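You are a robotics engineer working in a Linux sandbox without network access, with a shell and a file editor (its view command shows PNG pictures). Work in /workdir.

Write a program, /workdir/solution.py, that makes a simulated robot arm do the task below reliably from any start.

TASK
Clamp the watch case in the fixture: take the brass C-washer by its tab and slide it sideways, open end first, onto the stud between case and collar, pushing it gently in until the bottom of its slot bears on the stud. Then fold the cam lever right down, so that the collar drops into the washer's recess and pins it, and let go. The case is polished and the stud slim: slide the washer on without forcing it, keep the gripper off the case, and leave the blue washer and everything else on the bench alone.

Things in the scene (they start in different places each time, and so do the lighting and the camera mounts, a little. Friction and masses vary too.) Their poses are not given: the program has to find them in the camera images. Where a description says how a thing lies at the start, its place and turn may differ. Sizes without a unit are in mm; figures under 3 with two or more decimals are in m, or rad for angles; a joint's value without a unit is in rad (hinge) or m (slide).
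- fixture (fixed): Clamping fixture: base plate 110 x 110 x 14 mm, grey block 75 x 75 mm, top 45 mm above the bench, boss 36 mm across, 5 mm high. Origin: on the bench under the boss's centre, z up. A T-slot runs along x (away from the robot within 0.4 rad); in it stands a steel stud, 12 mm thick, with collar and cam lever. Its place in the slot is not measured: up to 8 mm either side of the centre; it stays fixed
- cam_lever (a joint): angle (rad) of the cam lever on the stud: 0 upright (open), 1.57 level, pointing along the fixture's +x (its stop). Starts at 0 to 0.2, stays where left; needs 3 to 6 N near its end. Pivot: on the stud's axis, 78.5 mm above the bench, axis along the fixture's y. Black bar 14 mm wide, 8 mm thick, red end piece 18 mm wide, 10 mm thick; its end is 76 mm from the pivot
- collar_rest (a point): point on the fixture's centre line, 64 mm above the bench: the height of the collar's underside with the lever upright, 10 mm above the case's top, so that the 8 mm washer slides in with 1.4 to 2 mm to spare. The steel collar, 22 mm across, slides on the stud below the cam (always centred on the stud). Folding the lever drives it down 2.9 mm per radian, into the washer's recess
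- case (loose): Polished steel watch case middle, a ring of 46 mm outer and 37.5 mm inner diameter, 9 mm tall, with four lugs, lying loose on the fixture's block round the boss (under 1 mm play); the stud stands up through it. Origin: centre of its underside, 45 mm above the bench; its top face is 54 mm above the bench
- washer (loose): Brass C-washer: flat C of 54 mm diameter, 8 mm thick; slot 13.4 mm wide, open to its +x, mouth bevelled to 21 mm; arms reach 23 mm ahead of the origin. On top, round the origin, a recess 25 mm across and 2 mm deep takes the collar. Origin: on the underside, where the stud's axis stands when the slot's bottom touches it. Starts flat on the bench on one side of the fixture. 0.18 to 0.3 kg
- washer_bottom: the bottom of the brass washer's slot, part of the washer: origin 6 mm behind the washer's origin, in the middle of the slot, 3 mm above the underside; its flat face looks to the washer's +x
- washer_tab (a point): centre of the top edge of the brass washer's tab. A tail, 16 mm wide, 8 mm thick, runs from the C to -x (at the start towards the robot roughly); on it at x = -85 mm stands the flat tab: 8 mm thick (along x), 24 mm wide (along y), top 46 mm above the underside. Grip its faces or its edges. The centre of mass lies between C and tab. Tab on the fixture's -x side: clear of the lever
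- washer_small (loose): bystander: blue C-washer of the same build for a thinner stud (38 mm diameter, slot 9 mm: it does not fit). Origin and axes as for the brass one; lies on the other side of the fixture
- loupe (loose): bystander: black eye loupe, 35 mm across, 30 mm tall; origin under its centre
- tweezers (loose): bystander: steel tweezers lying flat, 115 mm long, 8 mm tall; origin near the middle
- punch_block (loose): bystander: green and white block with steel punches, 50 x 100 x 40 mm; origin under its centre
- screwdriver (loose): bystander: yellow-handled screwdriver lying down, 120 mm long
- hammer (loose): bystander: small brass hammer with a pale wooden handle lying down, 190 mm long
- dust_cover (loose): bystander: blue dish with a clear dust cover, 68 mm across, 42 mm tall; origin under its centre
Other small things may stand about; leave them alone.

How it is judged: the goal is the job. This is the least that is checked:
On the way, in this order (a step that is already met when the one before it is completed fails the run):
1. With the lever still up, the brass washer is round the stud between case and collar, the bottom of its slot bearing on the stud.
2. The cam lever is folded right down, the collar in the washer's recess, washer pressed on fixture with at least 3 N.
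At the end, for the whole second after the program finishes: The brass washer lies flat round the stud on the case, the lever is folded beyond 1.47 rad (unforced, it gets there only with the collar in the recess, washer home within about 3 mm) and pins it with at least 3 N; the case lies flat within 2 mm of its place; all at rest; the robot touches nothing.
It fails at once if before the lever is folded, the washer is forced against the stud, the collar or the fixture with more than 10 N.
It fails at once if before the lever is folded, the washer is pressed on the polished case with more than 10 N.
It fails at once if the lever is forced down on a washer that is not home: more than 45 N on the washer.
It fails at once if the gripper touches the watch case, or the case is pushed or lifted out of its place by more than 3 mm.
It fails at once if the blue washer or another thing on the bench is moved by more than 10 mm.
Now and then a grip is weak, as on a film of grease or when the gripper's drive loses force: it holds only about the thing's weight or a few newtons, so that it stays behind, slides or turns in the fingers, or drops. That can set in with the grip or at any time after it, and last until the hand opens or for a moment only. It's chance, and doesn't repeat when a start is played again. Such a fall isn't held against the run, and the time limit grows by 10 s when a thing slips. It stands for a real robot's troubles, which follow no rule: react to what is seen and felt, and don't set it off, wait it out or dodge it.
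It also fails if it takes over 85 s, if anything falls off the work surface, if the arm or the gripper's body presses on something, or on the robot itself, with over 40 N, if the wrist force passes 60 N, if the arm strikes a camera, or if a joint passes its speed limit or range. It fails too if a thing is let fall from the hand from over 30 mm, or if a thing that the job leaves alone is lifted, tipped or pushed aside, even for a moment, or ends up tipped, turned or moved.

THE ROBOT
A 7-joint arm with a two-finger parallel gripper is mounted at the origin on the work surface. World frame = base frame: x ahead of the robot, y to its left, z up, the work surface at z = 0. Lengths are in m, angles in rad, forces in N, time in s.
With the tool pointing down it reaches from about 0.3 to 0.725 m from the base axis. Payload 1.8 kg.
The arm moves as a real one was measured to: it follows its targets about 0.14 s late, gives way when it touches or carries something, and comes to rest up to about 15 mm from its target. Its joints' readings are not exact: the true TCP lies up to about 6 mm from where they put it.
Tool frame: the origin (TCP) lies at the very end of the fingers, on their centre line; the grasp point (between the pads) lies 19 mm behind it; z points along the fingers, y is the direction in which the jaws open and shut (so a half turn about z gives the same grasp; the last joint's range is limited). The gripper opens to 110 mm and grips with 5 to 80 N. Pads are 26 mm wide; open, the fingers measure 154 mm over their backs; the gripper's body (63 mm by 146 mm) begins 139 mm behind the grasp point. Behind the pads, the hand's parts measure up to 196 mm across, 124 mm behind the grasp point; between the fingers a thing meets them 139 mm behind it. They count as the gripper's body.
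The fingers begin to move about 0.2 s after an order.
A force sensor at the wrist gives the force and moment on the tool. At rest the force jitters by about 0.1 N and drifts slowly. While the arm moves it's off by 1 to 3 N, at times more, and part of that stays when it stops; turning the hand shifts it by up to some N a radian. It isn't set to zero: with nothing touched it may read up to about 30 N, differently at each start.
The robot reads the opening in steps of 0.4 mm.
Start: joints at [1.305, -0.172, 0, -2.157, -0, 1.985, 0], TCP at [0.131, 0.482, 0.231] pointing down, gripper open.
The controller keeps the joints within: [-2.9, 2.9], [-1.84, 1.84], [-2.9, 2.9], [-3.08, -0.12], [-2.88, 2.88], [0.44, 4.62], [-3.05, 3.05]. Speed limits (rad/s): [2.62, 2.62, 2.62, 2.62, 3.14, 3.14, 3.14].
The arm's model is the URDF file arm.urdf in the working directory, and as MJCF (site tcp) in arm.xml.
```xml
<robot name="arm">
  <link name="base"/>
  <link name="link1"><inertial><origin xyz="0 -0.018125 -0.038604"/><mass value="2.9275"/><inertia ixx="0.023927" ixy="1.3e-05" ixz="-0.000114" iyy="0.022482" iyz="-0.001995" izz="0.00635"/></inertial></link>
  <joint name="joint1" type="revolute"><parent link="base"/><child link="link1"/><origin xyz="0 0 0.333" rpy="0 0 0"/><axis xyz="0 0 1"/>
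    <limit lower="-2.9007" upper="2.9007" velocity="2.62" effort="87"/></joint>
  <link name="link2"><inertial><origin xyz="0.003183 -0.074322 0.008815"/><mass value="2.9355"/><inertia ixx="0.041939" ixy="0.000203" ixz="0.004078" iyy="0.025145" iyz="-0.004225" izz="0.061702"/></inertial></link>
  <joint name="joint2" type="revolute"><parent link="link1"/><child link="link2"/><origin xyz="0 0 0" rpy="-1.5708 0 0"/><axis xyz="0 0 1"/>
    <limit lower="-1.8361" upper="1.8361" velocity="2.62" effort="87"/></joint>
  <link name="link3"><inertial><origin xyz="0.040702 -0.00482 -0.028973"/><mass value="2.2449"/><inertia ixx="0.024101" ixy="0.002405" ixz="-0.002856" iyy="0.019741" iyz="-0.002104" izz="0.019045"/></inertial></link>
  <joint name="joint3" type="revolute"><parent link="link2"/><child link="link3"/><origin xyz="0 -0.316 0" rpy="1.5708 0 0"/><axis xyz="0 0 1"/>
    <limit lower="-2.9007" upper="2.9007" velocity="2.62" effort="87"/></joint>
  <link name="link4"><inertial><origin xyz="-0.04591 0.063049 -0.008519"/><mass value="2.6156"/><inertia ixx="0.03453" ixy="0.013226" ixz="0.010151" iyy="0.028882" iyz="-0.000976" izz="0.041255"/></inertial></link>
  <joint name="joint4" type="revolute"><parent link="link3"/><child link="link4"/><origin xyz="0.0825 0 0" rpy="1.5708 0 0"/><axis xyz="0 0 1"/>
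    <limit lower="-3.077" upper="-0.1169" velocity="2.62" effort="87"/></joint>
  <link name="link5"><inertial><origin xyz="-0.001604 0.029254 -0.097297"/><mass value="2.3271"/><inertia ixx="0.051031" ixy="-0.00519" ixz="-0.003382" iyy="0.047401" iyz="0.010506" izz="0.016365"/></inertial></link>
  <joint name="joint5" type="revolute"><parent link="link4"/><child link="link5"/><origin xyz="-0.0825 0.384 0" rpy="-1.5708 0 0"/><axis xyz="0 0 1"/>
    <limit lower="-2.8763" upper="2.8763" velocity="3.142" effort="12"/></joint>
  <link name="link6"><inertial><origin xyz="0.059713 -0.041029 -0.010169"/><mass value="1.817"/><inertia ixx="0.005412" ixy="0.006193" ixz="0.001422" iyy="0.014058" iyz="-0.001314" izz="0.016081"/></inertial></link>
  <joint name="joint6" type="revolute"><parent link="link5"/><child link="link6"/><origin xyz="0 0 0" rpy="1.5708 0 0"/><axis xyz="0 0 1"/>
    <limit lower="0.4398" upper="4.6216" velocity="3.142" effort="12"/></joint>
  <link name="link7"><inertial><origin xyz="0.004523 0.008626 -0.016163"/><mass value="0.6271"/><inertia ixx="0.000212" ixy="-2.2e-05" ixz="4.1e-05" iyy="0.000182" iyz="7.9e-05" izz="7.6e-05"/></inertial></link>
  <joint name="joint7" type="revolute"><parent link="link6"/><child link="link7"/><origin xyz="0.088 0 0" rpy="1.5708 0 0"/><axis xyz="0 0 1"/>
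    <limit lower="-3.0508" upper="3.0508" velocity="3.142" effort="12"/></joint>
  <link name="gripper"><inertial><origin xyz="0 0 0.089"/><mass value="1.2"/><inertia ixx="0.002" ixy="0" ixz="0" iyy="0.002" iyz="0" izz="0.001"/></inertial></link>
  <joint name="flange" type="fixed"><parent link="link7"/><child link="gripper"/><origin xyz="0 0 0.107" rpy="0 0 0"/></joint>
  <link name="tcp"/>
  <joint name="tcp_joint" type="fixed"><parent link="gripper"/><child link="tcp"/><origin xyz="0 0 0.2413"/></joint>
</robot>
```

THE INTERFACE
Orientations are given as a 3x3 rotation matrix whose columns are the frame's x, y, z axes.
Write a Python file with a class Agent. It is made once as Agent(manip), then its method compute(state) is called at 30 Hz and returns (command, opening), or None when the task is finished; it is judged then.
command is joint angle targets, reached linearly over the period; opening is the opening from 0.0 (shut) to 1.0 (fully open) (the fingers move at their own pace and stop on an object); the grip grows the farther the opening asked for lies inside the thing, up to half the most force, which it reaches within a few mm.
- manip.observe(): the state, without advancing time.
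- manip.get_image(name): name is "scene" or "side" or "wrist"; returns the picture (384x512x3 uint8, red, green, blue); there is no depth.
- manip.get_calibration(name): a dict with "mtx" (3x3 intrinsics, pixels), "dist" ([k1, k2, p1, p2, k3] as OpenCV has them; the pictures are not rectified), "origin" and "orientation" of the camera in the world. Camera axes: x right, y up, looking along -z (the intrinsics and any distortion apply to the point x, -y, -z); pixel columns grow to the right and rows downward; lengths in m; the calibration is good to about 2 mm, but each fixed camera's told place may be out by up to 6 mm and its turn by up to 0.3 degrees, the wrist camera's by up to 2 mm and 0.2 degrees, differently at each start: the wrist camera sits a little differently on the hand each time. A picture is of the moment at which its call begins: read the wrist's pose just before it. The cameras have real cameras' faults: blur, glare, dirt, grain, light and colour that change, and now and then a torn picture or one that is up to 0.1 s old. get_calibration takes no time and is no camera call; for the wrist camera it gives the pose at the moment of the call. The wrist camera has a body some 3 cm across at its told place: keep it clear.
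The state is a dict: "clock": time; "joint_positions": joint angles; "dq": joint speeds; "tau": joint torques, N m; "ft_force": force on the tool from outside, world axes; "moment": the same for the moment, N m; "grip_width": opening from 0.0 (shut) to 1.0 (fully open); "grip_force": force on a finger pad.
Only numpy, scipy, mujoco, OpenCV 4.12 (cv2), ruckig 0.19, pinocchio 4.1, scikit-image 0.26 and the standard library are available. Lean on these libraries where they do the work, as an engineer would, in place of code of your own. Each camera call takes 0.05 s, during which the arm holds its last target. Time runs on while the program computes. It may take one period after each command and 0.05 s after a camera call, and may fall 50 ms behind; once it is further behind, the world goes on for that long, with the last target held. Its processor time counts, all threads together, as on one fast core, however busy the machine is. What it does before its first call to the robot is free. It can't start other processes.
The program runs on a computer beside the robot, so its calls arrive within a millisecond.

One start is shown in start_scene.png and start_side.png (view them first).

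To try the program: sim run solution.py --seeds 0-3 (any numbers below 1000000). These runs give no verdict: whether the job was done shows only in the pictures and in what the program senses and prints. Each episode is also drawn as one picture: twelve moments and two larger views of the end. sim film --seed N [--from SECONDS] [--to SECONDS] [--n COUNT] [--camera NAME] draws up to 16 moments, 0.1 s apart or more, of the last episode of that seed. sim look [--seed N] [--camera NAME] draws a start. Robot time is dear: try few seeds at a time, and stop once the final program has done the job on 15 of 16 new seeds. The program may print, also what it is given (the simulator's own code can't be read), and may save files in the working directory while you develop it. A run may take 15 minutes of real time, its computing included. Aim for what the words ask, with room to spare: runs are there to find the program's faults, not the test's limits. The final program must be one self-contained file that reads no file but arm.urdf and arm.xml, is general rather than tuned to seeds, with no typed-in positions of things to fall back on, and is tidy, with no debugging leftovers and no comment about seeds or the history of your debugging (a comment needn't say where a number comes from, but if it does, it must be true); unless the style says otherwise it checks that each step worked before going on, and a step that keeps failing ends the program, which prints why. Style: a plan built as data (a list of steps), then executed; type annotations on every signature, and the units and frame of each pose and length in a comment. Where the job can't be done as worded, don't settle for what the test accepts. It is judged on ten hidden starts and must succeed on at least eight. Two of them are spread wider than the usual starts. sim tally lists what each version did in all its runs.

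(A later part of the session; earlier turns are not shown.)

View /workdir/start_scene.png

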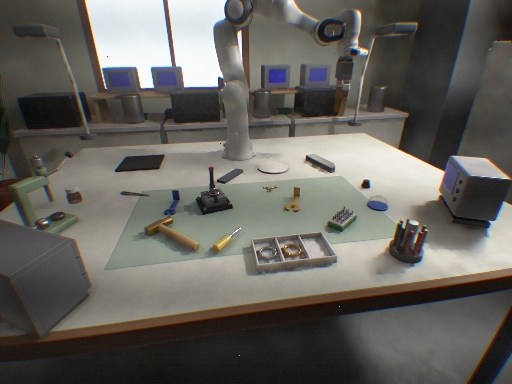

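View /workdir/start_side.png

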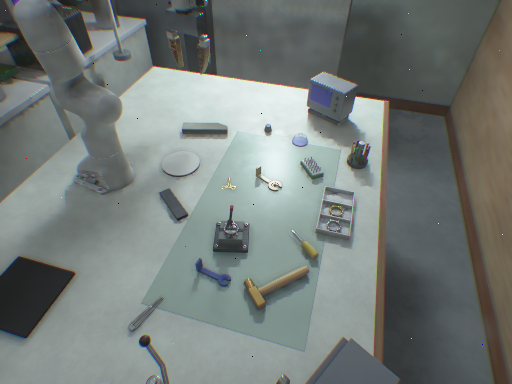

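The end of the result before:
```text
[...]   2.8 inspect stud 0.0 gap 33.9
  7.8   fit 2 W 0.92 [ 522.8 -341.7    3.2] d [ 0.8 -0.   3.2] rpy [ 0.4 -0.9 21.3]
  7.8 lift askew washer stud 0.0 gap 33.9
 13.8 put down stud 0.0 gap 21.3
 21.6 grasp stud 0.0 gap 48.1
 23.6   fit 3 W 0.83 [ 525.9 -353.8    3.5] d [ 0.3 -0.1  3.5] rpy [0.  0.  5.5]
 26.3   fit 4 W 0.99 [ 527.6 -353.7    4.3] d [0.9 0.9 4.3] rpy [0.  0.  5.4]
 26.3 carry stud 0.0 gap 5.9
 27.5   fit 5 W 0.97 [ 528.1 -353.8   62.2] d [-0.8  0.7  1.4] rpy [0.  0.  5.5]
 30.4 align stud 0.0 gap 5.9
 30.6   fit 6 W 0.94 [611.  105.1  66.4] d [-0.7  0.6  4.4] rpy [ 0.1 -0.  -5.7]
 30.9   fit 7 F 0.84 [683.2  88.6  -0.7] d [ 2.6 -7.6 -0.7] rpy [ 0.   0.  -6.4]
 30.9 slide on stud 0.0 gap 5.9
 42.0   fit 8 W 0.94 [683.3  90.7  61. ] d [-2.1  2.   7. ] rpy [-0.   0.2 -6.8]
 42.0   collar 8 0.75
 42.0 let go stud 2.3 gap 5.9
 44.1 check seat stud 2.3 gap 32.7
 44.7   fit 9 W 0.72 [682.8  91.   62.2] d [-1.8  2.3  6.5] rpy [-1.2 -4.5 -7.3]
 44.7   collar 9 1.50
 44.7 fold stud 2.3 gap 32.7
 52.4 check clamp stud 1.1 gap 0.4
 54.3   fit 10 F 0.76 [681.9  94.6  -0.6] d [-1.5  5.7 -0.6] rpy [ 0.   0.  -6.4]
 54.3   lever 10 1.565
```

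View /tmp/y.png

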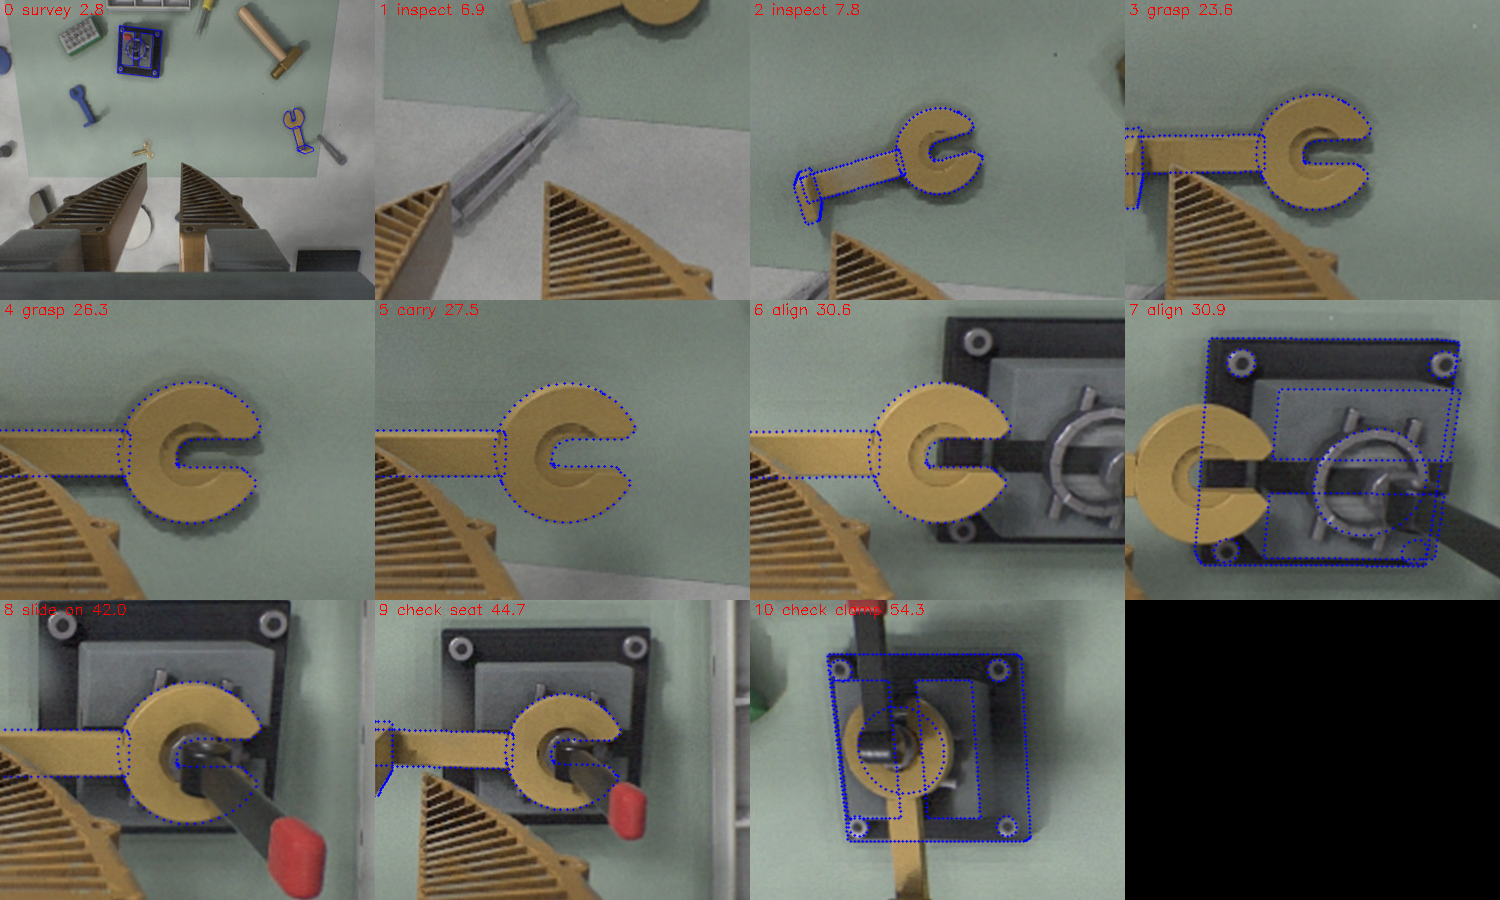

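```bash
cd /workdir; cat solution.py | sed -n 1,430p
```

```bash
cd /workdir; sed -n '430,$p' solution.py; awk 'length>110{print FILENAME": "FNR": "length}' solution.py
```

```text
"""Clamp a watch case: slide the brass C-washer onto the stud, then fold the cam lever.

Units are m, rad, N and s; a figure times MM is in millimetres. Frames:
  world    the robot's base frame, z up, the bench at z = 0
  tool     origin at the fingertips, z along the fingers, y along the jaws' travel
  fixture  origin on the bench under the boss, x along the T-slot, z up
  washer   origin on the underside where the stud belongs, x out of the slot, z up
  lever    origin at the pivot, z along the bar, y along the pivot's axis

The file has four parts: geometry, vision (known shapes fitted to the edges in wrist
pictures), the arm (tracking and guarded moves) and the job (the steps and PLAN).
"""
from __future__ import annotations

from collections import Counter, deque
from collections.abc import Callable, Generator, Sequence
from dataclasses import dataclass, field
from typing import Any

import cv2
import mujoco
import numpy as np
from scipy.ndimage import map_coordinates
from scipy.optimize import least_squares
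from scipy.spatial.transform import Rotation

Array = np.ndarray
Outline = tuple[Array, Array, Array]  # points (m, a body's frame), their pixels and outward normals
Span = tuple[float, float]  # from, to
Tint = tuple[float, float, float]  # weights of red, green and blue
Action = Generator[None, None, Any]  # yields once per control period

MM = 1e-3
PERIOD = 1 / 30  # s
X, Y, Z = np.eye(3)


class StepFailed(Exception):
    """A step's check did not pass; the message says why."""


# ---------------------------------------------------------------------------- geometry

@dataclass(frozen=True)
class Pose:
    """A frame within a parent frame: origin p (m) and rotation R (columns are its axes)."""

    p: Array
    R: Array = field(default_factory=lambda: np.eye(3))

    def __matmul__(self, other: Pose) -> Pose:
        return Pose(self.p + self.R @ other.p, self.R @ other.R)

    def inv(self) -> Pose:
        return Pose(-self.R.T @ self.p, self.R.T)

    def apply(self, points: Array) -> Array:
        """Points (m) of this frame, given in the parent frame."""
        return points @ self.R.T + self.p

    def shifted(self, offset: Array) -> Pose:
        """This frame moved by offset (m, parent frame)."""
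        return Pose(self.p + offset, self.R)

    def at_height(self, z: float) -> Pose:
        """This frame moved straight up or down to z (m, parent frame)."""
        return self.shifted((z - self.p[2]) * Z)

    def nudged(self, delta: Array) -> Pose:
        """This frame moved by delta[:3] (m) and turned by delta[3:] (rad), in its own axes."""
        return self @ Pose(delta[:3], turn(delta[3:]))

    @property
    def yaw(self) -> float:
        """Heading (rad) of the x axis about the parent's z."""
        return float(np.arctan2(self.R[1, 0], self.R[0, 0]))

    @property
    def tilt(self) -> float:
        """Angle (rad) between the z axis and the parent's."""
        return float(np.arccos(np.clip(self.R[2, 2], -1, 1)))

    def levelled(self) -> Pose:
        """The level frame with this origin and heading."""
        return Pose(self.p, turn(self.yaw * Z))


def turn(rotvec: Array) -> Array:
    """Rotation matrix of a rotation vector (rad)."""
    return Rotation.from_rotvec(rotvec).as_matrix()


def turn_between(start: Array, end: Array) -> Array:
    """Rotation vector (rad, parent frame) that takes one orientation to another."""
    return Rotation.from_matrix(end @ start.T).as_rotvec()


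def pointing_down(yaw: float) -> Array:
    """Tool orientation with the fingers along -z and the tool's x at heading yaw (rad)."""
    return turn(yaw * Z) @ np.diag([1.0, -1.0, -1.0])


@dataclass(frozen=True)
class Prism:
    """An upright prism in its body's frame, and the tint in which it stands out."""

    outline: Array  # m, anticlockwise corners in x and y
    bottom: float  # m, z
    top: float  # m, z
    tint: Tint


Part = tuple[Prism, Pose]  # a prism and its body's pose in the world


def box(xs: Span, ys: Span, zs: Span, tint: Tint) -> Prism:
    """A box from its extents in mm in its body's frame."""
    corners = np.array([[xs[0], ys[0]], [xs[1], ys[0]], [xs[1], ys[1]], [xs[0], ys[1]]])
    return Prism(corners * MM, zs[0] * MM, zs[1] * MM, tint)


def arc(radius: float, start: float, stop: float, count: int) -> Array:
    """Points on a circle about the origin, in the radius's unit, from start to stop (rad)."""
    angles = np.linspace(start, stop, count)
    return radius * np.c_[np.cos(angles), np.sin(angles)]


def disc(x: float, y: float, z: float, radius: float, tint: Tint) -> Prism:
    """A flat round face from its centre and radius in mm in its body's frame."""
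    corners = arc(radius, 0, 2 * np.pi, round(2 * radius) + 1)[:-1] + [x, y]
    return Prism(corners * MM, z * MM, z * MM, tint)


def placed(body: Sequence[Prism], pose: Pose) -> list[Part]:
    return [(prism, pose) for prism in body]


BRASS: Tint = (1.2, -0.4, -0.8)
RED: Tint = (1.0, -0.6, -0.4)
PALE: Tint = (0.33, 0.33, 0.33)
DARK: Tint = (-0.33, -0.33, -0.33)

# The shapes as the camera sees them (mm, each in its own frame), lower parts first.
C_OUTLINE = np.vstack([arc(27, 0.4, 2 * np.pi - 0.4, 25), [[21, -6.7]],
                       arc(6.7, -np.pi / 2, -3 * np.pi / 2, 5), [[21, 6.7]]])
WASHER = (
    Prism(C_OUTLINE * MM, 0.0, 8 * MM, BRASS),
    box((-89, -24), (-8, 8), (0, 8), BRASS),  # tail
    box((-89, -81), (-12, 12), (0, 46), BRASS),  # tab
)
FIXTURE = (
    box((-55, 55), (-55, 55), (0, 14), DARK),  # base plate
    *(disc(x, y, 19, 6.3, PALE) for x in (-45.3, 45.3) for y in (-45.3, 45.3)),  # screw heads
    box((-37.5, 37.5), (-37.5, -7.5), (45, 45), PALE),  # the block's top, either side of the T-slot
    box((-37.5, 37.5), (7.5, 37.5), (45, 45), PALE),
    disc(0, 0, 54, 23, PALE),  # the case's top
)
RED_END = box((-4, 4), (-7.5, 7.5), (63, 76), RED)
LEVER = (
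    box((-12, 12), (-11, 11), (-14, 12), DARK),  # round the collar and the cam
    box((-4, 4), (-7, 7), (12, 63), DARK),  # bar
    RED_END,
)

CASE_TOP = 54 * MM  # z, fixture frame
PIVOT_HEIGHT = 78.5 * MM  # z, fixture frame
LEVER_STOP = 1.57  # rad
COLLAR_RADIUS = 11 * MM
ARM_REACH = 23 * MM  # x of the C's tips, washer frame
TAB_X = -85 * MM  # washer frame
# The washer in the fixture frame, let go on the stud: its tail sinks until the collar holds the C.
TIPPED_ON_CASE = Pose((CASE_TOP + 2 * MM) * Z, turn(-0.12 * Y))


def lever_pose(fixture: Pose, stud: float, angle: float) -> Pose:
    """World pose of the lever at angle (rad) on a stud at x = stud (m, fixture frame)."""
    return fixture @ Pose(stud * X + PIVOT_HEIGHT * Z, turn(angle * Y))


# ------------------------------------------------------------------------------ vision

# Side profile of a finger with a margin: (y beyond the pad, z) in mm, tool frame.
FINGER_PROFILE = ((-3, 2), (5, 2), (27, -60), (42, -125), (-3, -125))
FINGER_HALF_WIDTH = 16 * MM  # along the tool's x, with a margin
CLEAR_ROWS = 0.87  # share of the wrist picture above the gripper's body

# One-sigma doubts about a pose: x, y, z (m) and turns about them (rad), in its own frame.
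LEVEL = np.array([0.01, 0.01, 0.002, 0.0, 0.0, 0.2])
TILTED = np.array([0.01, 0.01, 0.005, 0.1, 0.1, 0.1])

FAIR_SUPPORT = 0.5  # a fit above this confirms a thing near where it is expected
GOOD_SUPPORT = 0.6  # a fit above this is believed anywhere
SURE_SUPPORT = 0.9  # a fit above this ends the search
CLEAR_EVIDENCE = 3.0  # mean edge evidence above which an outline counts as seen


class View:
    """A rectified wrist picture, the camera's world pose and a mask of the robot's hand."""

    def __init__(self, image: Array, calibration: dict[str, Any], tool: Pose, gap: float) -> None:
        """tool is the tool's world pose and gap (m) the opening of the jaws."""
        self.mtx = np.asarray(calibration["mtx"], float)
        distortion = np.asarray(calibration["dist"], float)
        self.image = cv2.undistort(image, self.mtx, distortion).astype(np.float32)
        self.camera = Pose(np.asarray(calibration["origin"]),
                           calibration["orientation"] @ np.diag([1.0, -1.0, -1.0]))
        self.hidden = np.zeros(image.shape[:2], np.uint8)
        self.hidden[int(CLEAR_ROWS * image.shape[0]):] = 1
        for side in (-1, 1):
            finger = np.array([(x, side * (gap / 2 + y * MM), z * MM) for y, z in FINGER_PROFILE
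                               for x in (-FINGER_HALF_WIDTH, FINGER_HALF_WIDTH)])
            fill(self.hidden, cv2.convexHull(np.float32(self.project(tool.apply(finger))))[:, 0], 1)
        self._tinted: dict[Tint, Array] = {}

    def project(self, points: Array) -> Array:
        """Pixels (column, row) of points (m, world)."""
        rays = (points - self.camera.p) @ self.camera.R @ self.mtx.T
        return rays[..., :2] / rays[..., 2:]

    def settle(self, pose: Pose, z: float, anchor: float) -> Pose:
        """A world pose moved to height z (m) along the line of sight to the point anchor (m) above it.

        One picture gives a thing's direction well and its distance poorly.
        """
        ray = pose.p + anchor * Z - self.camera.p
        return pose.shifted(ray * (z - pose.p[2]) / ray[2])

    def tinted(self, tint: Tint) -> Array:
        """How strongly each pixel shows a tint; a hue counts the same in light and in shade."""
        if tint not in self._tinted:
            level = self.image @ np.float32(tint)
            if tint not in (PALE, DARK):
                level *= 120 / (self.image @ np.float32(PALE) + 15)
            self._tinted[tint] = cv2.GaussianBlur(level, (0, 0), 0.7)
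        return self._tinted[tint]

    def cover(self, prism: Prism, pose: Pose) -> Array:
        """Mask of the pixels that a prism at a world pose covers."""
        mask = np.zeros_like(self.hidden)
        low, high = (self.project(pose.apply(np.insert(prism.outline, 2, z, axis=1)))
                     for z in (prism.bottom, prism.top))
        sides = np.stack([low, np.roll(low, 1, 0), np.roll(high, 1, 0), high], 1)
        for face in (low, high, *sides):
            fill(mask, face, 1)
        return mask


def fill(picture: Array, corners: Array, value: float) -> None:
    cv2.fillPoly(picture, [np.int32(np.round(corners * 16))], value, shift=4)


def lookup(picture: Array, pixels: Array, order: int, outside: float) -> Array:
    return map_coordinates(picture, [pixels[..., 1], pixels[..., 0]], order=order, cval=outside)


def silhouette(view: View, prism: Prism, pose: Pose) -> Outline:
    """Evenly spaced points round the silhouette of a prism whose body is at a world pose."""
    spacing = 2.5 * MM
    eye = pose.inv().apply(view.camera.p)
    first, second = prism.outline, np.roll(prism.outline, -1, 0)
    outward = (second - first)[:, ::-1] * [1, -1]
    z = np.where(np.sum(outward * (eye[:2] - first), 1) > 0, prism.bottom, prism.top)
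    starts = np.vstack([np.c_[first, z], np.c_[second, z]])
    runs = np.vstack([np.c_[second, z], np.c_[second, np.roll(z, -1)]]) - starts
    counts = (np.linalg.norm(runs, axis=1) / spacing).astype(int)
    shares = np.concatenate([(np.arange(count) + 0.5) / max(count, 1) for count in counts])
    runs = np.repeat(runs, counts, 0)
    points = np.repeat(starts, counts, 0) + shares[:, None] * runs
    pixels = view.project(pose.apply(points))
    along = view.project(pose.apply(points + 0.01 * runs)) - pixels
    return points, pixels, along[:, ::-1] * [-1, 1] / np.linalg.norm(along, axis=1, keepdims=True)


def visible_outlines(view: View, parts: Sequence[Part], blockers: Sequence[Part]) -> list[Outline]:
    """The silhouette of each part, less what the hand, the blockers or the other parts hide."""
    covers = [view.cover(*part) for part in parts]
    blocked = view.hidden.copy()
    for blocker in blockers:
        blocked |= cv2.dilate(view.cover(*blocker), np.ones((5, 5), np.uint8))
    outlines = []
    for index, (prism, pose) in enumerate(parts):
        masked = blocked.copy()
        for other, (neighbour, _) in enumerate(parts):
            if other > index or neighbour.tint == prism.tint:
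                masked |= covers[other]
        points, pixels, normals = silhouette(view, prism, pose)
        seen = ((lookup(masked, pixels + 2 * normals, 0, 1) == 0)
                & (lookup(blocked, pixels - 2 * normals, 0, 1) == 0))
        outlines.append((points[seen], pixels[seen], normals[seen]))
    return outlines


def edge_evidence(view: View, tint: Tint, pixels: Array, normals: Array) -> Array:
    """Root of a tint's fall along the normal at each pixel; the root keeps glints from dominating."""
    inner, outer = (lookup(view.tinted(tint), pixels + side * normals, 1, 0) for side in (-1.2, 1.2))
    return np.sqrt(np.maximum(inner - outer, 0))


def roughly_aligned(views: Sequence[View], body: Sequence[Prism], guess: Pose,
                    blockers: Sequence[Part]) -> Pose:
    """The guess (world) moved horizontally to where the body's silhouette best meets edges."""
    steps = np.arange(-24, 24.1, 1.5) * MM
    shifts = np.array([(x, y, 0.0) for x in steps for y in steps])  # m, world
    scores = np.zeros(len(shifts))
    for view in views:
        for prism, (points, _, normals) in zip(body, visible_outlines(view, placed(body, guess), blockers)):
            pixels = view.project(guess.apply(points[::2]) + shifts[:, None])
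            clear = lookup(view.hidden, pixels, 0, 1) == 0
            scores += np.sum(clear * edge_evidence(view, prism.tint, pixels, normals[::2]), 1)
    return guess.shifted(shifts[np.argmax(scores)])


@dataclass(frozen=True)
class Edges:
    """Silhouette points of a body and the picture edges that were matched to them."""

    points: Array  # m, the body's frame
    pixels: Array
    normals: Array
    strength: Array  # tint levels per pixel


def match_edges(view: View, parts: Sequence[Part], blockers: Sequence[Part], reach: float) -> Edges:
    """For each visible silhouette point, the steepest fall of its tint within reach (pixels)."""
    steps = np.arange(-reach - 1, reach + 1.1, 0.5)
    matches = []
    for (prism, _), (points, pixels, normals) in zip(parts, visible_outlines(view, parts, blockers)):
        across = pixels[:, None] + steps[:, None] * normals[:, None]
        profile = lookup(view.tinted(prism.tint), across, 1, np.nan)
        fall = np.nan_to_num(profile[:, :-2] - profile[:, 2:])
        peak = 1 + np.argmax(fall[:, 1:-1], 1)
        before, at, after = (fall[np.arange(len(fall)), peak + k] for k in (-1, 0, 1))
        subpixel = np.clip((after - before) / np.maximum(2 * at - before - after, 1e-6), -1, 1) / 4
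        matches.append((points, pixels + (steps[peak + 1] + subpixel)[:, None] * normals, normals, at))
    return Edges(*map(np.concatenate, zip(*matches)))


@dataclass(frozen=True)
class Fit:
    """A body's estimated pose and how well the pictures bear it out."""

    pose: Pose  # world
    support: float  # share of the visible silhouette that lies on a picture edge


def fit_body(views: Sequence[View], body: Sequence[Prism], guess: Pose, doubt: Array,
             blockers: Sequence[Part]) -> Fit:
    """Refine a body's world pose until its silhouette lies on the edges in the views."""
    start = roughly_aligned(views, body, guess, blockers)

    def misses(scaled: Array, matched: list[Edges]) -> Array:
        pose = start.nudged(scaled * doubt)
        return np.concatenate([np.sum((view.project(pose.apply(e.points)) - e.pixels) * e.normals, 1)
                               for view, e in zip(views, matched)])

    def residuals(scaled: Array, matched: list[Edges], weights: Array) -> Array:
        return np.r_[weights * misses(scaled, matched), scaled]

    scaled = np.zeros(6)
    for reach in (6, 5, 3, 2.5):
        parts = placed(body, start.nudged(scaled * doubt))
        matched = [match_edges(view, parts, blockers, reach) for view in views]
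        strength = np.concatenate([e.strength for e in matched])
        if len(strength) < 40:
            return Fit(guess, 0.0)
        scaled = least_squares(residuals, scaled, args=(matched, np.clip(strength / 6, 0, 1)),
                               loss="cauchy", f_scale=reach / 4, max_nfev=6, ftol=1e-3).x
    on_edge = (np.abs(misses(scaled, matched)) < 1.0) & (strength > 2.0)
    return Fit(start.nudged(scaled * doubt), float(on_edge.mean()))


def search_bench(view: View, body: Sequence[Prism], yaws: Array) -> list[Pose]:
    """The likeliest world poses of a body lying on the bench, by correlation in a plan view."""
    cell, size, half = 3 * MM, (240, 400), 36  # the plan's cell (m) and size, template radius (cells)
    corner = np.array([0.15, -0.6, 0.0])  # m, world: the plan spans the arm's reach
    tint = body[0].tint
    to_pixel = view.mtx @ view.camera.R.T @ np.c_[
        cell * X, cell * Y, corner + body[0].top * Z - view.camera.p]
    feature = -np.log(view.tinted(PALE) + 10) if tint == DARK else view.tinted(tint) / 120
    plan, seen = (cv2.warpPerspective(layer, to_pixel, size, flags=cv2.INTER_LINEAR | cv2.WARP_INVERSE_MAP)
                  for layer in (feature, np.float32(view.hidden == 0)))
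    plan = np.where(seen > 0.99, plan - np.median(plan[seen > 0.99]), 0).astype(np.float32)
    best, best_yaw = np.full(plan.shape, -1.0), np.zeros(plan.shape)
    for yaw in yaws:
        shape = np.zeros((2 * half + 1, 2 * half + 1), np.float32)
        for prism in body:
            fill(shape, prism.outline @ turn(yaw * Z)[:2, :2].T / cell + half,
                 1.0 if prism.tint == tint else 0.5)
        window = cv2.dilate(np.float32(shape > 0), np.ones((7, 7), np.uint8))
        template = (shape - shape.sum() / window.sum()) * window
        total, square = (cv2.filter2D(layer, -1, window) for layer in (plan, plan * plan))
        variance = np.maximum(square - total ** 2 / window.sum(), 0) + 0.04 ** 2 * window.sum()
        score = cv2.filter2D(plan, -1, template) / np.sqrt(variance) / np.linalg.norm(template)
        best_yaw[score > best] = yaw
        best = np.maximum(best, score)
    poses = []
    for _ in range(2):
        row, column = np.unravel_index(np.argmax(best), best.shape)
        poses.append(Pose(corner + cell * np.array([column, row, 0]), turn(best_yaw[row, column] * Z)))
        cv2.circle(best, (int(column), int(row)), 12, -1.0, -1)
    return poses


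def best_fit(views: Sequence[View], body: Sequence[Prism], guesses: Sequence[Pose], doubt: Array,
             blockers: Sequence[Part]) -> Fit | None:
    """The best fit from several guessed world poses, if any is good."""
    best = Fit(guesses[0], 0.0)
    for guess in guesses:
        fit = fit_body(views, body, guess, doubt, blockers)
        if fit.support > best.support:
            best = fit
        if best.support > SURE_SUPPORT:
            break
    return best if best.support > GOOD_SUPPORT else None


def find_fixture(view: View) -> Pose | None:
    """World pose of the fixture, if it is anywhere in the view."""
    fit = best_fit([view], FIXTURE, search_bench(view, FIXTURE, np.arange(-0.78, 0.78, 0.13)), LEVEL, ())
    return None if fit is None else view.settle(fit.pose, 0.0, CASE_TOP)


def find_washer(views: Sequence[View], fixture: Pose, blockers: Sequence[Part]) -> Pose | None:
    """World pose of the brass washer: flat on the bench, propped up on something or on the stud."""
    guesses = []
    for flat in search_bench(views[0], WASHER, np.arange(-np.pi, np.pi, 0.13)):
        for lean in (0.0, 0.25, 0.5):  # rad, with the tail's end on the bench
            raised = views[0].settle(flat, -TAB_X * np.sin(lean), 4 * MM)
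            guesses.append(raised @ Pose(np.zeros(3), turn(-lean * Y)))
    guesses.append(fixture @ TIPPED_ON_CASE)
```

```text
    guesses.append(fixture @ TIPPED_ON_CASE)
    fit = best_fit(views, WASHER, guesses, TILTED, blockers)
    return None if fit is None else fit.pose


def collar_offset(view: View, washer: Pose) -> float:
    """Place (m, washer x) of the collar's centre over the washer at a world pose; inf if unseen."""
    offsets = np.arange(-4, 14.1, 0.25) * MM
    rim = np.insert(arc(COLLAR_RADIUS, 0.6 * np.pi, 1.25 * np.pi, 25), 2, 10 * MM, axis=1)  # m, washer frame
    pixels, inner = (view.project(washer.apply(rim * [scale, scale, 1] + np.outer(offsets, X)[:, None]))
                     for scale in (1.0, 0.9))
    inward = (inner - pixels) / np.linalg.norm(inner - pixels, axis=2, keepdims=True)
    scores = edge_evidence(view, BRASS, pixels, inward).mean(1)
    return float(offsets[np.argmax(scores)]) if scores.max() > CLEAR_EVIDENCE else np.inf


def lever_angle(view: View, fixture: Pose, stud: float) -> float | None:
    """Angle (rad) of the lever on a stud at x = stud (m, fixture frame), if its red end is seen."""
    angles = np.arange(-0.1, 1.75, 0.015)
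    outlines = (silhouette(view, RED_END, lever_pose(fixture, stud, angle)) for angle in angles)
    scores = [edge_evidence(view, RED, pixels, normals).mean() for _, pixels, normals in outlines]
    return float(angles[np.argmax(scores)]) if max(scores) > CLEAR_EVIDENCE else None


# --------------------------------------------------------------------------------- arm

# The drives as identified from logged torques: a joint spring and damper plus a
# Cartesian one at the TCP (three translations, three rotations), and dry friction.
JOINT_STIFFNESS = np.diag([40.0, 30, 50, 25, 35, 25, 10])  # N m/rad
JOINT_DAMPING = np.diag([4.0, 6, 5, 5, 3, 2, 1])  # N m s/rad
TCP_STIFFNESS = np.diag([400.0] * 3 + [15.0] * 3)  # N/m, N m/rad
TCP_DAMPING = np.diag([37.0] * 3 + [2.0] * 3)  # N s/m, N m s/rad
FRICTION = np.array([1.12, 1.44, 0.55, 0.95, 0.78, 0.36, 0.39])  # N m
JOINT_MARGIN = 0.04  # rad kept from the ends of each joint's range
FULL_GAP = 110 * MM  # between the open jaws
EMPTY_GAP = 3 * MM  # jaws closer than this hold nothing


class Arm:
    """Makes the tool follow `goal` despite the drives' lag and friction, and reads the sensors."""

    def __init__(self, manip: Any) -> None:
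        self.manip = manip
        self.model = mujoco.MjModel.from_xml_path("arm.xml")
        self.data = mujoco.MjData(self.model)
        self.limits = (self.model.jnt_range + [JOINT_MARGIN, -JOINT_MARGIN]).T  # rad
        self.state: dict[str, Any] = manip.observe()
        self.goal = self.tool  # world
        self.joint_goal = np.array(self.state["joint_positions"])  # rad
        self.gap_goal = FULL_GAP  # m
        self.path = deque([self.joint_goal] * 4, maxlen=4)  # rad, the joint goals, newest first
        self.bias = np.zeros(7)  # N m, the integral term
        self.forces = deque([np.array(self.state["ft_force"])], maxlen=9)  # N, world

    def sense(self, state: dict[str, Any]) -> None:
        self.state = state
        self.forces.append(np.array(state["ft_force"]))

    def force(self, samples: int) -> Array:
        """Mean of the latest wrist force readings (N, world), offset included."""
        return np.mean(list(self.forces)[-samples:], 0)

    @property
    def tool(self) -> Pose:
        """The tool's world pose by the joints' readings."""
        return self.kinematics(self.state["joint_positions"])[0]

    @property
    def gap(self) -> float:
        """Opening of the jaws (m)."""
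        return self.state["grip_width"] * FULL_GAP

    def kinematics(self, joints: Array) -> tuple[Pose, Array]:
        """The tool's world pose and Jacobian at the joint angles (rad)."""
        self.data.qpos[:] = joints
        mujoco.mj_fwdPosition(self.model, self.data)
        jacobian = np.zeros((6, 7))
        mujoco.mj_jacSite(self.model, self.data, jacobian[:3], jacobian[3:], 0)
        return Pose(self.data.site_xpos[0].copy(), self.data.site_xmat[0].reshape(3, 3).copy()), jacobian

    def solve(self, target: Pose, joints: Array) -> Array:
        """Joint angles (rad) near `joints` for a world pose of the tool; joint 3 stays as it is."""
        for _ in range(10):
            pose, jacobian = self.kinematics(joints)
            error = np.r_[target.p - pose.p, turn_between(pose.R, target.R)]
            if np.abs(error).max() < 1e-6:
                return joints
            jacobian[:, 2] = 0
            joints = np.clip(joints + np.linalg.lstsq(jacobian, error, rcond=None)[0], *self.limits)
        raise StepFailed("the pose is out of the arm's reach")

    def aim(self, goal: Pose) -> None:
        """Set this period's goal for the tool (world)."""
        self.joint_goal = self.solve(goal, self.joint_goal)
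        self.goal = goal

    def command(self) -> tuple[Array, float]:
        """This period's joint targets (rad) and opening (0 to 1)."""
        path = self.path
        path.appendleft(self.joint_goal)
        _, jacobian = self.kinematics(self.state["joint_positions"])
        inertia = np.zeros((7, 7))
        mujoco.mj_fullM(self.model, self.data, inertia)
        stiffness = JOINT_STIFFNESS + jacobian.T @ TCP_STIFFNESS @ jacobian
        damping = JOINT_DAMPING + jacobian.T @ TCP_DAMPING @ jacobian
        speed = (path[0] - path[2]) / (2 * PERIOD)
        acceleration = (path[0] - 2 * path[1] + path[2]) / PERIOD ** 2
        # A target takes 1.6 periods to act, so the joints are compared with that earlier point.
        error = 0.4 * path[2] + 0.6 * path[3] - self.state["joint_positions"]
        self.bias += 5 * PERIOD * stiffness @ np.clip(error, -0.003, 0.003)
        error += 0.04 * ((path[2] - path[3]) / PERIOD - self.state["dq"])
        torque = (damping @ speed + inertia @ acceleration + 1.2 * stiffness @ error + self.bias
                  + 0.85 * FRICTION * np.tanh((speed + 6 * error) / 0.005))
        targets = np.clip(path[1] + np.linalg.solve(stiffness, torque), *self.limits)
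        return targets, self.gap_goal / FULL_GAP

    def wait(self, seconds: float) -> Action:
        for _ in range(round(seconds / PERIOD)):
            yield

    def move(self, target: Pose, speed: float = 0.3, force_limit: float = 15.0, min_grip: float = 0.0) -> Action:
        """Go straight to a world pose at a mean speed (m/s).

        Backs off and fails if the wrist force changes by more than force_limit (N)
        or the force on a pad falls below min_grip (N).
        """
        start, zero = self.goal, self.force(3)
        shift, rotvec = target.p - start.p, turn_between(start.R, target.R)

        def pose_at(share: float) -> Pose:
            return Pose(start.p + share * shift, turn(share * rotvec) @ start.R)

        joints = [self.joint_goal]
        for share in np.linspace(0.1, 1, 10):
            joints.append(self.solve(pose_at(share), joints[-1]))
        joint_travel = 10 * np.abs(np.diff(joints, axis=0)).max()  # rad
        duration = 0.35 + max(np.linalg.norm(shift) / speed, joint_travel / 1.2)
        for t in np.linspace(0, 1, round(duration / PERIOD) + 1)[1:]:
            self.aim(pose_at(t ** 3 * (10 - 15 * t + 6 * t * t)))
            yield
            weak = self.state["grip_force"] < min_grip
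            if weak or np.linalg.norm(self.force(2) - zero) > force_limit:
                back = -5 * MM * shift / max(np.linalg.norm(shift), MM)
                yield from self.move(self.tool.shifted(back), force_limit=np.inf)
                raise StepFailed("the grip has gone weak" if weak else "the hand met something on its way")

    def feel_along(self, direction: Array, travel: float, speed: float, push: float, zero: Array) -> Action:
        """Creep along a world direction at speed (m/s), giving way a little to forces across it.

        Returns True once it bears on something with push (N, above the reading `zero`),
        and False if it has gone the whole travel (m) or the jaws have lost what they held.
        """
        give, dead_band, leeway = 1.5 * MM, 0.7, 4.5 * MM  # m/s per N, N, m
        line, start = self.goal, self.tool.p
        ahead, aside, bearing = 0.0, np.zeros(3), 0  # m, m (world), periods
        for _ in range(round((2 * travel / speed + 2) / PERIOD)):
            force = self.force(2) - zero
            against = -force @ direction
            across = force + against * direction
            aside += PERIOD * give * across * (1 - dead_band / max(np.linalg.norm(across), dead_band))
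            aside *= leeway / max(np.linalg.norm(aside), leeway)
            ahead += PERIOD * speed * np.clip((1.3 * push - against) / (1.3 * push - dead_band), -2, 1)
            self.aim(line.shifted(ahead * direction + aside))
            yield
            bearing = bearing + 1 if against > push else 0
            if bearing >= 3:
                return True
            if (self.tool.p - start) @ direction > travel or self.gap < EMPTY_GAP:
                break
        return False

    def jaws(self, gap: float, seconds: float) -> Action:
        """Take the jaws to gap (m) over a time (s), and wait for the fingers to follow."""
        for value in np.linspace(self.gap, gap, round(seconds / PERIOD) + 1)[1:]:
            self.gap_goal = value
            yield
        yield from self.wait(0.35)

    def tare(self) -> Action:
        """Come to rest and return the force reading (N, world)."""
        yield from self.wait(0.35)
        return self.force(7)

    def look(self) -> Action:
        """Come to rest and return a wrist picture."""
        yield from self.wait(0.25)
        self.state = self.manip.observe()
        calibration = self.manip.get_calibration("wrist")
        return View(self.manip.get_image("wrist"), calibration, self.tool, self.gap)


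# --------------------------------------------------------------------------------- job

# Places of the TCP (m, world), tool pointing down, from which the wrist camera overlooks the bench.
SURVEY_POINTS = ((0.50, 0.0, 0.44), (0.48, 0.25, 0.42), (0.48, -0.25, 0.42), (0.36, 0.0, 0.42))
# Places of the TCP (m, frame of the washer as if it lay on the bench) for a stereo pair of it.
STEREO_POINTS = ((-0.08, -0.085, 0.18), (-0.08, -0.01, 0.18))
CLEAR_HEIGHT = 0.18  # m, world z of the TCP that clears the upright lever
WATCH_HEIGHT = 0.13  # m, world z of the TCP above the seated washer's tab, to look at the clamp
# Places of the TCP (m, fixture frame), one on each side, from which the camera sees the lever in profile.
PROFILE_POINTS = ((-0.07, 0.16, CLEAR_HEIGHT), (-0.07, -0.12, CLEAR_HEIGHT))
FARTHEST_VIEW = 0.74  # m, of the TCP from the base axis at CLEAR_HEIGHT
NEAREST_REACH = 0.29  # m, of the TCP from the base axis at the case's height
GRIP = Pose(TAB_X * X + 17 * MM * Z, pointing_down(np.pi / 2))  # tool in the washer frame, on the tab's faces
MAX_TWIST = 1.35  # rad, of the washer anticlockwise from radial: joint 7 can't reach GRIP much beyond
MAX_TILT = 0.07  # rad, of a washer that counts as lying flat
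OPEN_GAP = 34 * MM  # of the jaws round the tab's faces
FIRM_GRIP = 30.0  # N on a pad
CARRY_HEIGHT = CASE_TOP + 8 * MM  # world z of the washer's underside
STAGING_X = -70 * MM  # fixture x of the washer's origin before it goes over the case
PASSING_Y = 80 * MM  # fixture y of the washer's origin beyond which it is clear of the stud
TOUCH_X = -16.5 * MM - ARM_REACH  # fixture x of it with the C's tips over the case, short of the collar
STUD_RANGE = 8 * MM  # fixture x, either side of the origin
HOVER = 0.7 * MM  # of the washer above the case while it slides
SEATING_PUSH = 3.0  # N, of the slot's bottom on the stud
HOME_OFFSET = 3 * MM  # washer x of the collar as seen: at most this when the washer is home
FELT_HOME_OFFSET = 4.5 * MM  # the same when the stud has been felt as well
PUSH_POINT = np.array([-6, 0, 65]) * MM  # lever frame: the fingertips on the red end's back
PUSH_LEAN = 0.26  # rad, of the fingers towards the fixture's +x
STOP_FORCE = 11.0  # N on the lever that means it is on its stop
FOLDED = 1.47  # rad


def twist(washer: Pose) -> float:
    """Heading (rad) of a washer at a world pose, from the line through the robot's base and its tab."""
    tab = washer.apply(TAB_X * X)
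    return Pose(tab, turn(-np.arctan2(tab[1], tab[0]) * Z) @ washer.R).yaw


def laid_for_grip(washer: Pose) -> Pose:
    """A washer's world pose made flat on the bench, and turned about its middle if GRIP needs that."""
    middle = Pose(TAB_X / 2 * X)  # washer frame
    back = Pose(np.zeros(3), turn(min(MAX_TWIST - 0.12 - twist(washer), 0.0) * Z))
    return washer.levelled().at_height(0.0) @ middle @ back @ middle.inv()


class Job:
    """What is known about the scene, and the conditions and actions that PLAN strings together."""

    def __init__(self, arm: Arm) -> None:
        self.arm = arm
        self.fixture: Pose | None = None  # world
        self.washer: Pose | None = None  # world, where it was last known to be
        self.free_spot: Pose | None = None  # world, where the washer first lay
        self.held: Pose | None = None  # the washer in the tool frame, from the last grip
        self.on_stud = False  # the washer lies round the stud by itself
        self.home = False  # and the slot's bottom is at the stud
        self.stud = 0.0  # m, fixture x
        self.lever = 0.1  # rad; until it is measured, the middle of its starting range

    # Conditions

    def holding(self) -> bool:
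        return self.held is not None and self.arm.gap > EMPTY_GAP

    def empty_handed(self) -> bool:
        return not self.holding()

    def washer_unknown(self) -> bool:
        return self.washer is None

    def washer_askew(self) -> bool:
        awkward = self.washer.tilt > MAX_TILT or twist(self.washer) > MAX_TWIST
        return awkward and self.empty_handed() and not self.on_stud

    def washer_off_stud(self) -> bool:
        return not self.on_stud

    def washer_short(self) -> bool:
        return not self.home

    # Helpers

    def lever_parts(self) -> list[Part]:
        return placed(LEVER, lever_pose(self.fixture, self.stud, self.lever))

    def in_fixture(self, pose: Pose) -> Array:
        """Origin (m, fixture frame) of a world pose."""
        return self.fixture.inv().apply(pose.p)

    def on_centre_line(self, x: float, z: float) -> Pose:
        """World pose of a washer lined up with the T-slot at x, z (m, fixture frame)."""
        return self.fixture @ Pose(x * X + z * Z)

    def staging_x(self) -> float:
        """STAGING_X (m, fixture frame), or less far back if the hand would come too near the base."""
        room = np.linalg.norm(self.fixture.p) + TAB_X - NEAREST_REACH
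        return float(np.clip(-room, STAGING_X, TOUCH_X - 8 * MM))

    def watch_pose(self) -> Pose:
        """World pose of the tool above the tab of the washer on the stud."""
        return (self.washer.levelled() @ GRIP).at_height(WATCH_HEIGHT)

    def travel(self, target: Pose) -> Action:
        """Take the empty hand to a world pose, passing above everything on the bench."""
< truncated lines 296-327 >
...          if fit.support > FAIR_SUPPORT:
                return fit.pose, view
        raise StepFailed(f"the {'washer' if body is WASHER else 'fixture'} is not seen where it should be")

    def sight_level_washer(self, guess: Pose) -> Action:
        """Return the world pose of the washer, taken to be as high and as level as the guess."""
        pose, view = yield from self.sight(WASHER, guess, LEVEL, ())
        return view.settle(pose, guess.p[2], 4 * MM)

    def sight_fixture(self) -> Action:
        """Measure the fixture anew from where the hand is; return the picture."""
        blockers = self.lever_parts() + placed(WASHER, self.washer)
        pose, view = yield from self.sight(FIXTURE, self.fixture, LEVEL, blockers)
        self.fixture = view.settle(pose, 0.0, CASE_TOP)
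        return view

    def sight_seat(self, guess: Pose) -> Action:
        """Measure the washer on the case from a guess (world); return the collar's offset (m, washer x)."""
        doubt = LEVEL if self.holding() else TILTED
        for _ in range(2):
            pose, view = yield from self.sight(WASHER, guess, doubt, self.lever_parts())
            offset = collar_offset(view, pose)
            if offset <= HOME_OFFSET:
                break
        self.washer = view.settle(pose, guess.p[2], 4 * MM)
        return offset

    def check_grip(self) -> Action:
        """Feel and see that the washer sits in the hand as it did, and update `held`."""
        if self.arm.state["grip_force"] < FIRM_GRIP:
            raise StepFailed("the grip has gone weak")
        expected = self.arm.tool @ self.held
        self.washer = yield from self.sight_level_washer(expected)
        shift = (expected.inv() @ self.washer).p
        if abs(shift[0]) > 1.5 * MM or abs(shift[1]) > 3 * MM:
            raise StepFailed("the washer has slipped in the fingers")
        self.held = self.arm.tool.inv() @ self.washer

    def close_on(self, thickness: float) -> Action:
        """Shut the jaws gently on the tab, which is thickness (m) across, and check the grip."""
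        arm = self.arm
        yield from arm.jaws(thickness + 2 * MM, 0.1)
        yield from arm.jaws(0.0, 0.1)
        if not 0.5 * thickness < arm.gap < thickness + 2 * MM or arm.state["grip_force"] < FIRM_GRIP:
            raise StepFailed("the fingers have no firm hold of the tab")

    def open_up(self) -> Action:
        """Open the jaws slowly, so that the washer settles where it is."""
        self.held = None
        yield from self.arm.jaws(self.arm.gap + 27 * MM, 0.8)

    def feel_in(self, zero: Array) -> Action:
        """From above the case, feel for its top, then slide in just clear of it; zero is in N, world."""
        arm = self.arm
        if not (yield from arm.feel_along(-Z, 14 * MM, 5 * MM, 1.2, zero)):
            raise StepFailed("the case's top was not felt")
        yield from arm.move(arm.goal.at_height(arm.tool.p[2] + HOVER))
        yield from arm.wait(0.2)
        travel = STUD_RANGE + 5 * MM - TOUCH_X
        if not (yield from arm.feel_along(self.fixture.R[:, 0], travel, 8 * MM, SEATING_PUSH, zero)):
            raise StepFailed("the stud was not felt")
        yield from arm.wait(0.2)
        yield from arm.move(arm.tool)

    # Actions

    def survey(self) -> Action:
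        """Find the fixture and the brass washer from high above the bench."""
        self.arm.gap_goal = OPEN_GAP
        views = []
        for point in SURVEY_POINTS:
            yield from self.travel(Pose(np.array(point), pointing_down(0.0)))
            views.append((yield from self.arm.look()))
            self.fixture = self.fixture or find_fixture(views[-1])
            while self.fixture is not None and views:
                self.washer = find_washer([views.pop()], self.fixture, self.lever_parts())
                if self.washer is not None:
                    return
        raise StepFailed(f"the {'fixture' if self.fixture is None else 'brass washer'} is nowhere to be seen")

    def inspect(self) -> Action:
        """Measure how the washer lies from two places close above it."""
        arm = self.arm
        expected, self.washer = laid_for_grip(self.washer), None
        if arm.gap_goal < OPEN_GAP - 5 * MM:
            yield from self.open_up()
        self.held = None
        views = []
        for point in STEREO_POINTS:
            place = expected @ Pose(np.array(point), GRIP.R)  # world
            beyond = max(1 - FARTHEST_VIEW / np.linalg.norm(place.p[:2]), 0.0)
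            yield from self.travel(place.shifted(-beyond * place.p * [1, 1, 0]))
            views.append((yield from arm.look()))
        self.washer = find_washer(views, self.fixture, self.lever_parts())
        if self.washer is None:
            raise StepFailed("the washer is not near its last known place")
        x, y, z = self.in_fixture(self.washer)
        self.on_stud = z > CASE_TOP - 6 * MM and np.hypot(x, y) < 30 * MM
        self.free_spot = self.free_spot or laid_for_grip(self.washer)

    def lift_askew(self) -> Action:
        """Lift a washer that is propped up or turned too far by its tab's edges, which suit any lean."""
        arm = self.arm
        jaw_axis = -self.washer.R[:, 1]
        along = np.cross(jaw_axis, -Z) / np.linalg.norm(np.cross(jaw_axis, -Z))
        fingers = np.cross(along, jaw_axis)
        grip = Pose(self.washer.apply(TAB_X * X + 32 * MM * Z) + 12 * MM * fingers,
                    np.c_[along, jaw_axis, fingers])  # world
        arm.gap_goal = 46 * MM
        yield from self.travel(grip.shifted(-45 * MM * fingers))
        yield from arm.move(grip, speed=0.05, force_limit=6.0)
        yield from self.close_on(24 * MM)
        self.held = arm.tool.inv() @ self.washer
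        yield from self.bring(self.washer.shifted(30 * MM * Z - 15 * MM * along), 0.05, 8.0)
        yield from self.bring(self.washer.levelled().at_height(CARRY_HEIGHT), 0.05, 8.0)

    def put_down(self) -> Action:
        """Lay the washer on the bench where it first lay, to take a fresh grip."""
        arm = self.arm
        yield from self.bring_round(self.free_spot.at_height(CARRY_HEIGHT))
        zero = yield from arm.tare()
        yield from arm.feel_along(-Z, CARRY_HEIGHT, 17 * MM, 4.0, zero)
        yield from arm.move(arm.tool)
        self.washer = self.free_spot
        yield from self.open_up()
        yield from arm.move(arm.goal.shifted(-45 * MM * arm.goal.R[:, 2]), speed=0.1)
        yield from arm.move(arm.goal.at_height(CLEAR_HEIGHT))

    def grasp(self) -> Action:
        """Grip the faces of the tab of the washer lying flat on the bench."""
        arm = self.arm
        arm.gap_goal = OPEN_GAP
        flat = self.washer.levelled().at_height(0.0)
        yield from self.travel((flat @ GRIP).shifted(55 * MM * Z))
        self.washer = yield from self.sight_level_washer(flat)
        yield from arm.move((self.washer @ GRIP).shifted(38 * MM * Z))
        yield from arm.move(self.washer @ GRIP, speed=0.05, force_limit=6.0)
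        yield from self.close_on(8 * MM)
        self.washer = yield from self.sight_level_washer(self.washer)
        self.held = arm.tool.inv() @ self.washer

    def carry(self) -> Action:
        """Lift the washer and bring it to the fixture's -x side."""
        yield from self.bring(self.washer.at_height(CARRY_HEIGHT), 0.1, 8.0)
        yield from self.check_grip()
        yield from self.bring_round(self.on_centre_line(self.staging_x(), CARRY_HEIGHT))

    def align(self) -> Action:
        """Measure washer and fixture from the same place, so that the arm's errors cancel."""
        yield from self.check_grip()
        yield from self.sight_fixture()

    def slide_on(self) -> Action:
        """Slide the washer onto the stud until its slot's bottom bears; back out if it doesn't get home."""
        arm = self.arm
        hanging = arm.force(7)
        yield from self.bring(self.on_centre_line(TOUCH_X, CARRY_HEIGHT), 0.028, 4.0, FIRM_GRIP)
        zero = yield from arm.tare()
        if zero[2] - hanging[2] > 1.2:  # the case already bears the washer
            zero = hanging
        try:
            yield from self.feel_in(zero)
            self.washer = (arm.tool @ self.held).at_height(CASE_TOP)
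            self.stud = float(np.clip(self.in_fixture(self.washer)[0], -STUD_RANGE, STUD_RANGE))
            if (yield from self.sight_seat(self.washer)) > FELT_HOME_OFFSET:
                raise StepFailed("the washer stopped short of the stud")
        except StepFailed:
            if self.holding():
                travel = self.in_fixture(arm.tool @ self.held)[0] - TOUCH_X + 3 * MM
                yield from arm.feel_along(-self.fixture.R[:, 0], travel, 15 * MM, 5.0, zero)
                yield from self.bring(self.on_centre_line(self.staging_x(), CARRY_HEIGHT), 0.04, 5.0)
            raise

    def let_go(self) -> Action:
        """Release the washer on the stud and lift the fingers off its tab."""
        yield from self.open_up()
        yield from self.arm.move(self.arm.goal.at_height(WATCH_HEIGHT), speed=0.1, force_limit=6.0)
        self.washer = self.washer @ TIPPED_ON_CASE.at_height(2 * MM)
        self.on_stud = True

    def check_seat(self) -> Action:
        """See whether the washer, lying by itself, is home."""
        yield from self.travel(self.watch_pose())
        self.home = (yield from self.sight_seat(self.washer)) <= HOME_OFFSET

    def push_home(self) -> Action:
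        """Straddle the tab and push it with the rear finger until the slot's bottom bears on the stud."""
        arm = self.arm
        level = self.washer.levelled()
        forward = level.R[:, 0]
        straddle = Pose(self.washer.apply(TAB_X * X + 27 * MM * Z), (level @ GRIP).R)  # world
        yield from arm.move(straddle.at_height(WATCH_HEIGHT))
        yield from arm.move(straddle, speed=0.05, force_limit=5.0)
        zero = yield from arm.tare()
        bears = yield from arm.feel_along(forward, 50 * MM, 8 * MM, SEATING_PUSH + 1, zero)
        pushed = max((arm.tool.p - straddle.p) @ forward - 13 * MM, 0.0)
        yield from arm.move(arm.tool.shifted(-13 * MM * forward), speed=0.02)
        yield from arm.move(arm.goal.at_height(WATCH_HEIGHT), speed=0.1, force_limit=6.0)
        offset = yield from self.sight_seat(self.washer.shifted(pushed * forward))
        if not bears or offset > FELT_HOME_OFFSET:
            raise StepFailed("the washer will not go home")
        self.home = True

    def fold(self) -> Action:
        """Push the lever round its arc with the shut fingers until it is on its stop."""
        arm = self.arm
        arm.gap_goal = 0.0
        self.stud = float(self.in_fixture(self.washer)[0])
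        hand = self.fixture.R @ turn(-PUSH_LEAN * Y) @ GRIP.R
        angle, rate = self.lever - 0.3, 0.0  # rad, rad/s
        yield from self.travel(self.watch_pose())
        yield from arm.move(Pose(lever_pose(self.fixture, self.stud, angle).apply(PUSH_POINT), hand), speed=0.15)
        zero = yield from arm.tare()
        while angle < LEVER_STOP + 0.2:
            rate += np.clip((0.5 if angle < 1.35 else 0.15) - rate, -0.05, 0.05)
            angle += rate * PERIOD
            lever = lever_pose(self.fixture, self.stud, angle)
            arm.aim(Pose(lever.apply(PUSH_POINT), hand))
            yield
            if (zero - arm.force(2)) @ lever.R[:, 0] > STOP_FORCE:
                break
        self.lever = min(angle, LEVER_STOP)
        yield from arm.move(arm.goal.at_height(CLEAR_HEIGHT), speed=0.15, force_limit=np.inf)

    def check_clamp(self) -> Action:
        """With the hand well clear, see from the side that the lever is right down."""
        self.washer = self.on_centre_line(self.stud, CASE_TOP)
        point = PROFILE_POINTS[0] if self.fixture.p[1] < 0 else PROFILE_POINTS[1]
        yield from self.travel(self.fixture @ Pose(np.array(point), pointing_down(0.0)))
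        for _ in range(2):
            view = yield from self.sight_fixture()
            angle = lever_angle(view, self.fixture, self.stud)
            if angle is not None and angle > FOLDED:
                return
        if angle is None:
            raise StepFailed("the lever's end is not seen")
        self.lever = angle
        raise StepFailed(f"the lever is only at {angle:.2f} rad")


@dataclass(frozen=True)
class Step:
    """One entry of the plan."""

    name: str
    action: Callable[[Job], Action]  # raises StepFailed if its check does not pass
    when: Callable[[Job], bool] | None  # the step is skipped unless this holds
    retry_from: str  # where the plan resumes if the step fails


PLAN = [
    Step("survey", Job.survey, Job.washer_unknown, "survey"),
    Step("inspect", Job.inspect, Job.empty_handed, "survey"),
    Step("lift askew washer", Job.lift_askew, Job.washer_askew, "inspect"),
    Step("put down", Job.put_down, Job.holding, "inspect"),
    Step("grasp", Job.grasp, Job.washer_off_stud, "inspect"),
    Step("carry", Job.carry, Job.washer_off_stud, "inspect"),
    Step("align", Job.align, Job.washer_off_stud, "inspect"),
    Step("slide on", Job.slide_on, Job.washer_off_stud, "align"),
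    Step("let go", Job.let_go, Job.washer_off_stud, "inspect"),
    Step("check seat", Job.check_seat, None, "inspect"),
    Step("push home", Job.push_home, Job.washer_short, "inspect"),
    Step("fold", Job.fold, None, "fold"),
    Step("check clamp", Job.check_clamp, None, "fold"),
]
MAX_FAILURES = 3  # of one step


def execute(plan: Sequence[Step], job: Job) -> Action:
    """Run the plan's steps in order, going back after a failure and giving up if it recurs."""
    names = [step.name for step in plan]
    failures: Counter[str] = Counter()
    index = 0
    while index < len(plan):
        step = plan[index]
        index += 1
        if step.when is not None and not step.when(job):
            continue
        try:
            yield from step.action(job)
        except StepFailed as failure:
            failures[step.name] += 1
            if failures[step.name] >= MAX_FAILURES:
                print(f"Giving up: '{step.name}' failed {MAX_FAILURES} times, at last because {failure}.")
                return
            print(f"{job.arm.state['clock']:.1f} s: '{step.name}' failed because {failure}; going back.")
            index = names.index(step.retry_from)
    print("Done: the washer is home and the lever is down.")


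class Agent:
    """Advances the plan by one control period per call."""

    def __init__(self, manip: Any) -> None:
        cv2.setNumThreads(1)
        self.arm = Arm(manip)
        self.job = Job(self.arm)
        self.run = execute(PLAN, self.job)

    def compute(self, state: dict[str, Any]) -> tuple[Array, float] | None:
        """Joint targets (rad) and opening (0 to 1), or None when the plan has ended."""
        self.arm.sense(state)
        try:
            next(self.run)
        except StopIteration:
            return None
        return self.arm.command()
solution.py: 550: 113
solution.py: 967: 113
```

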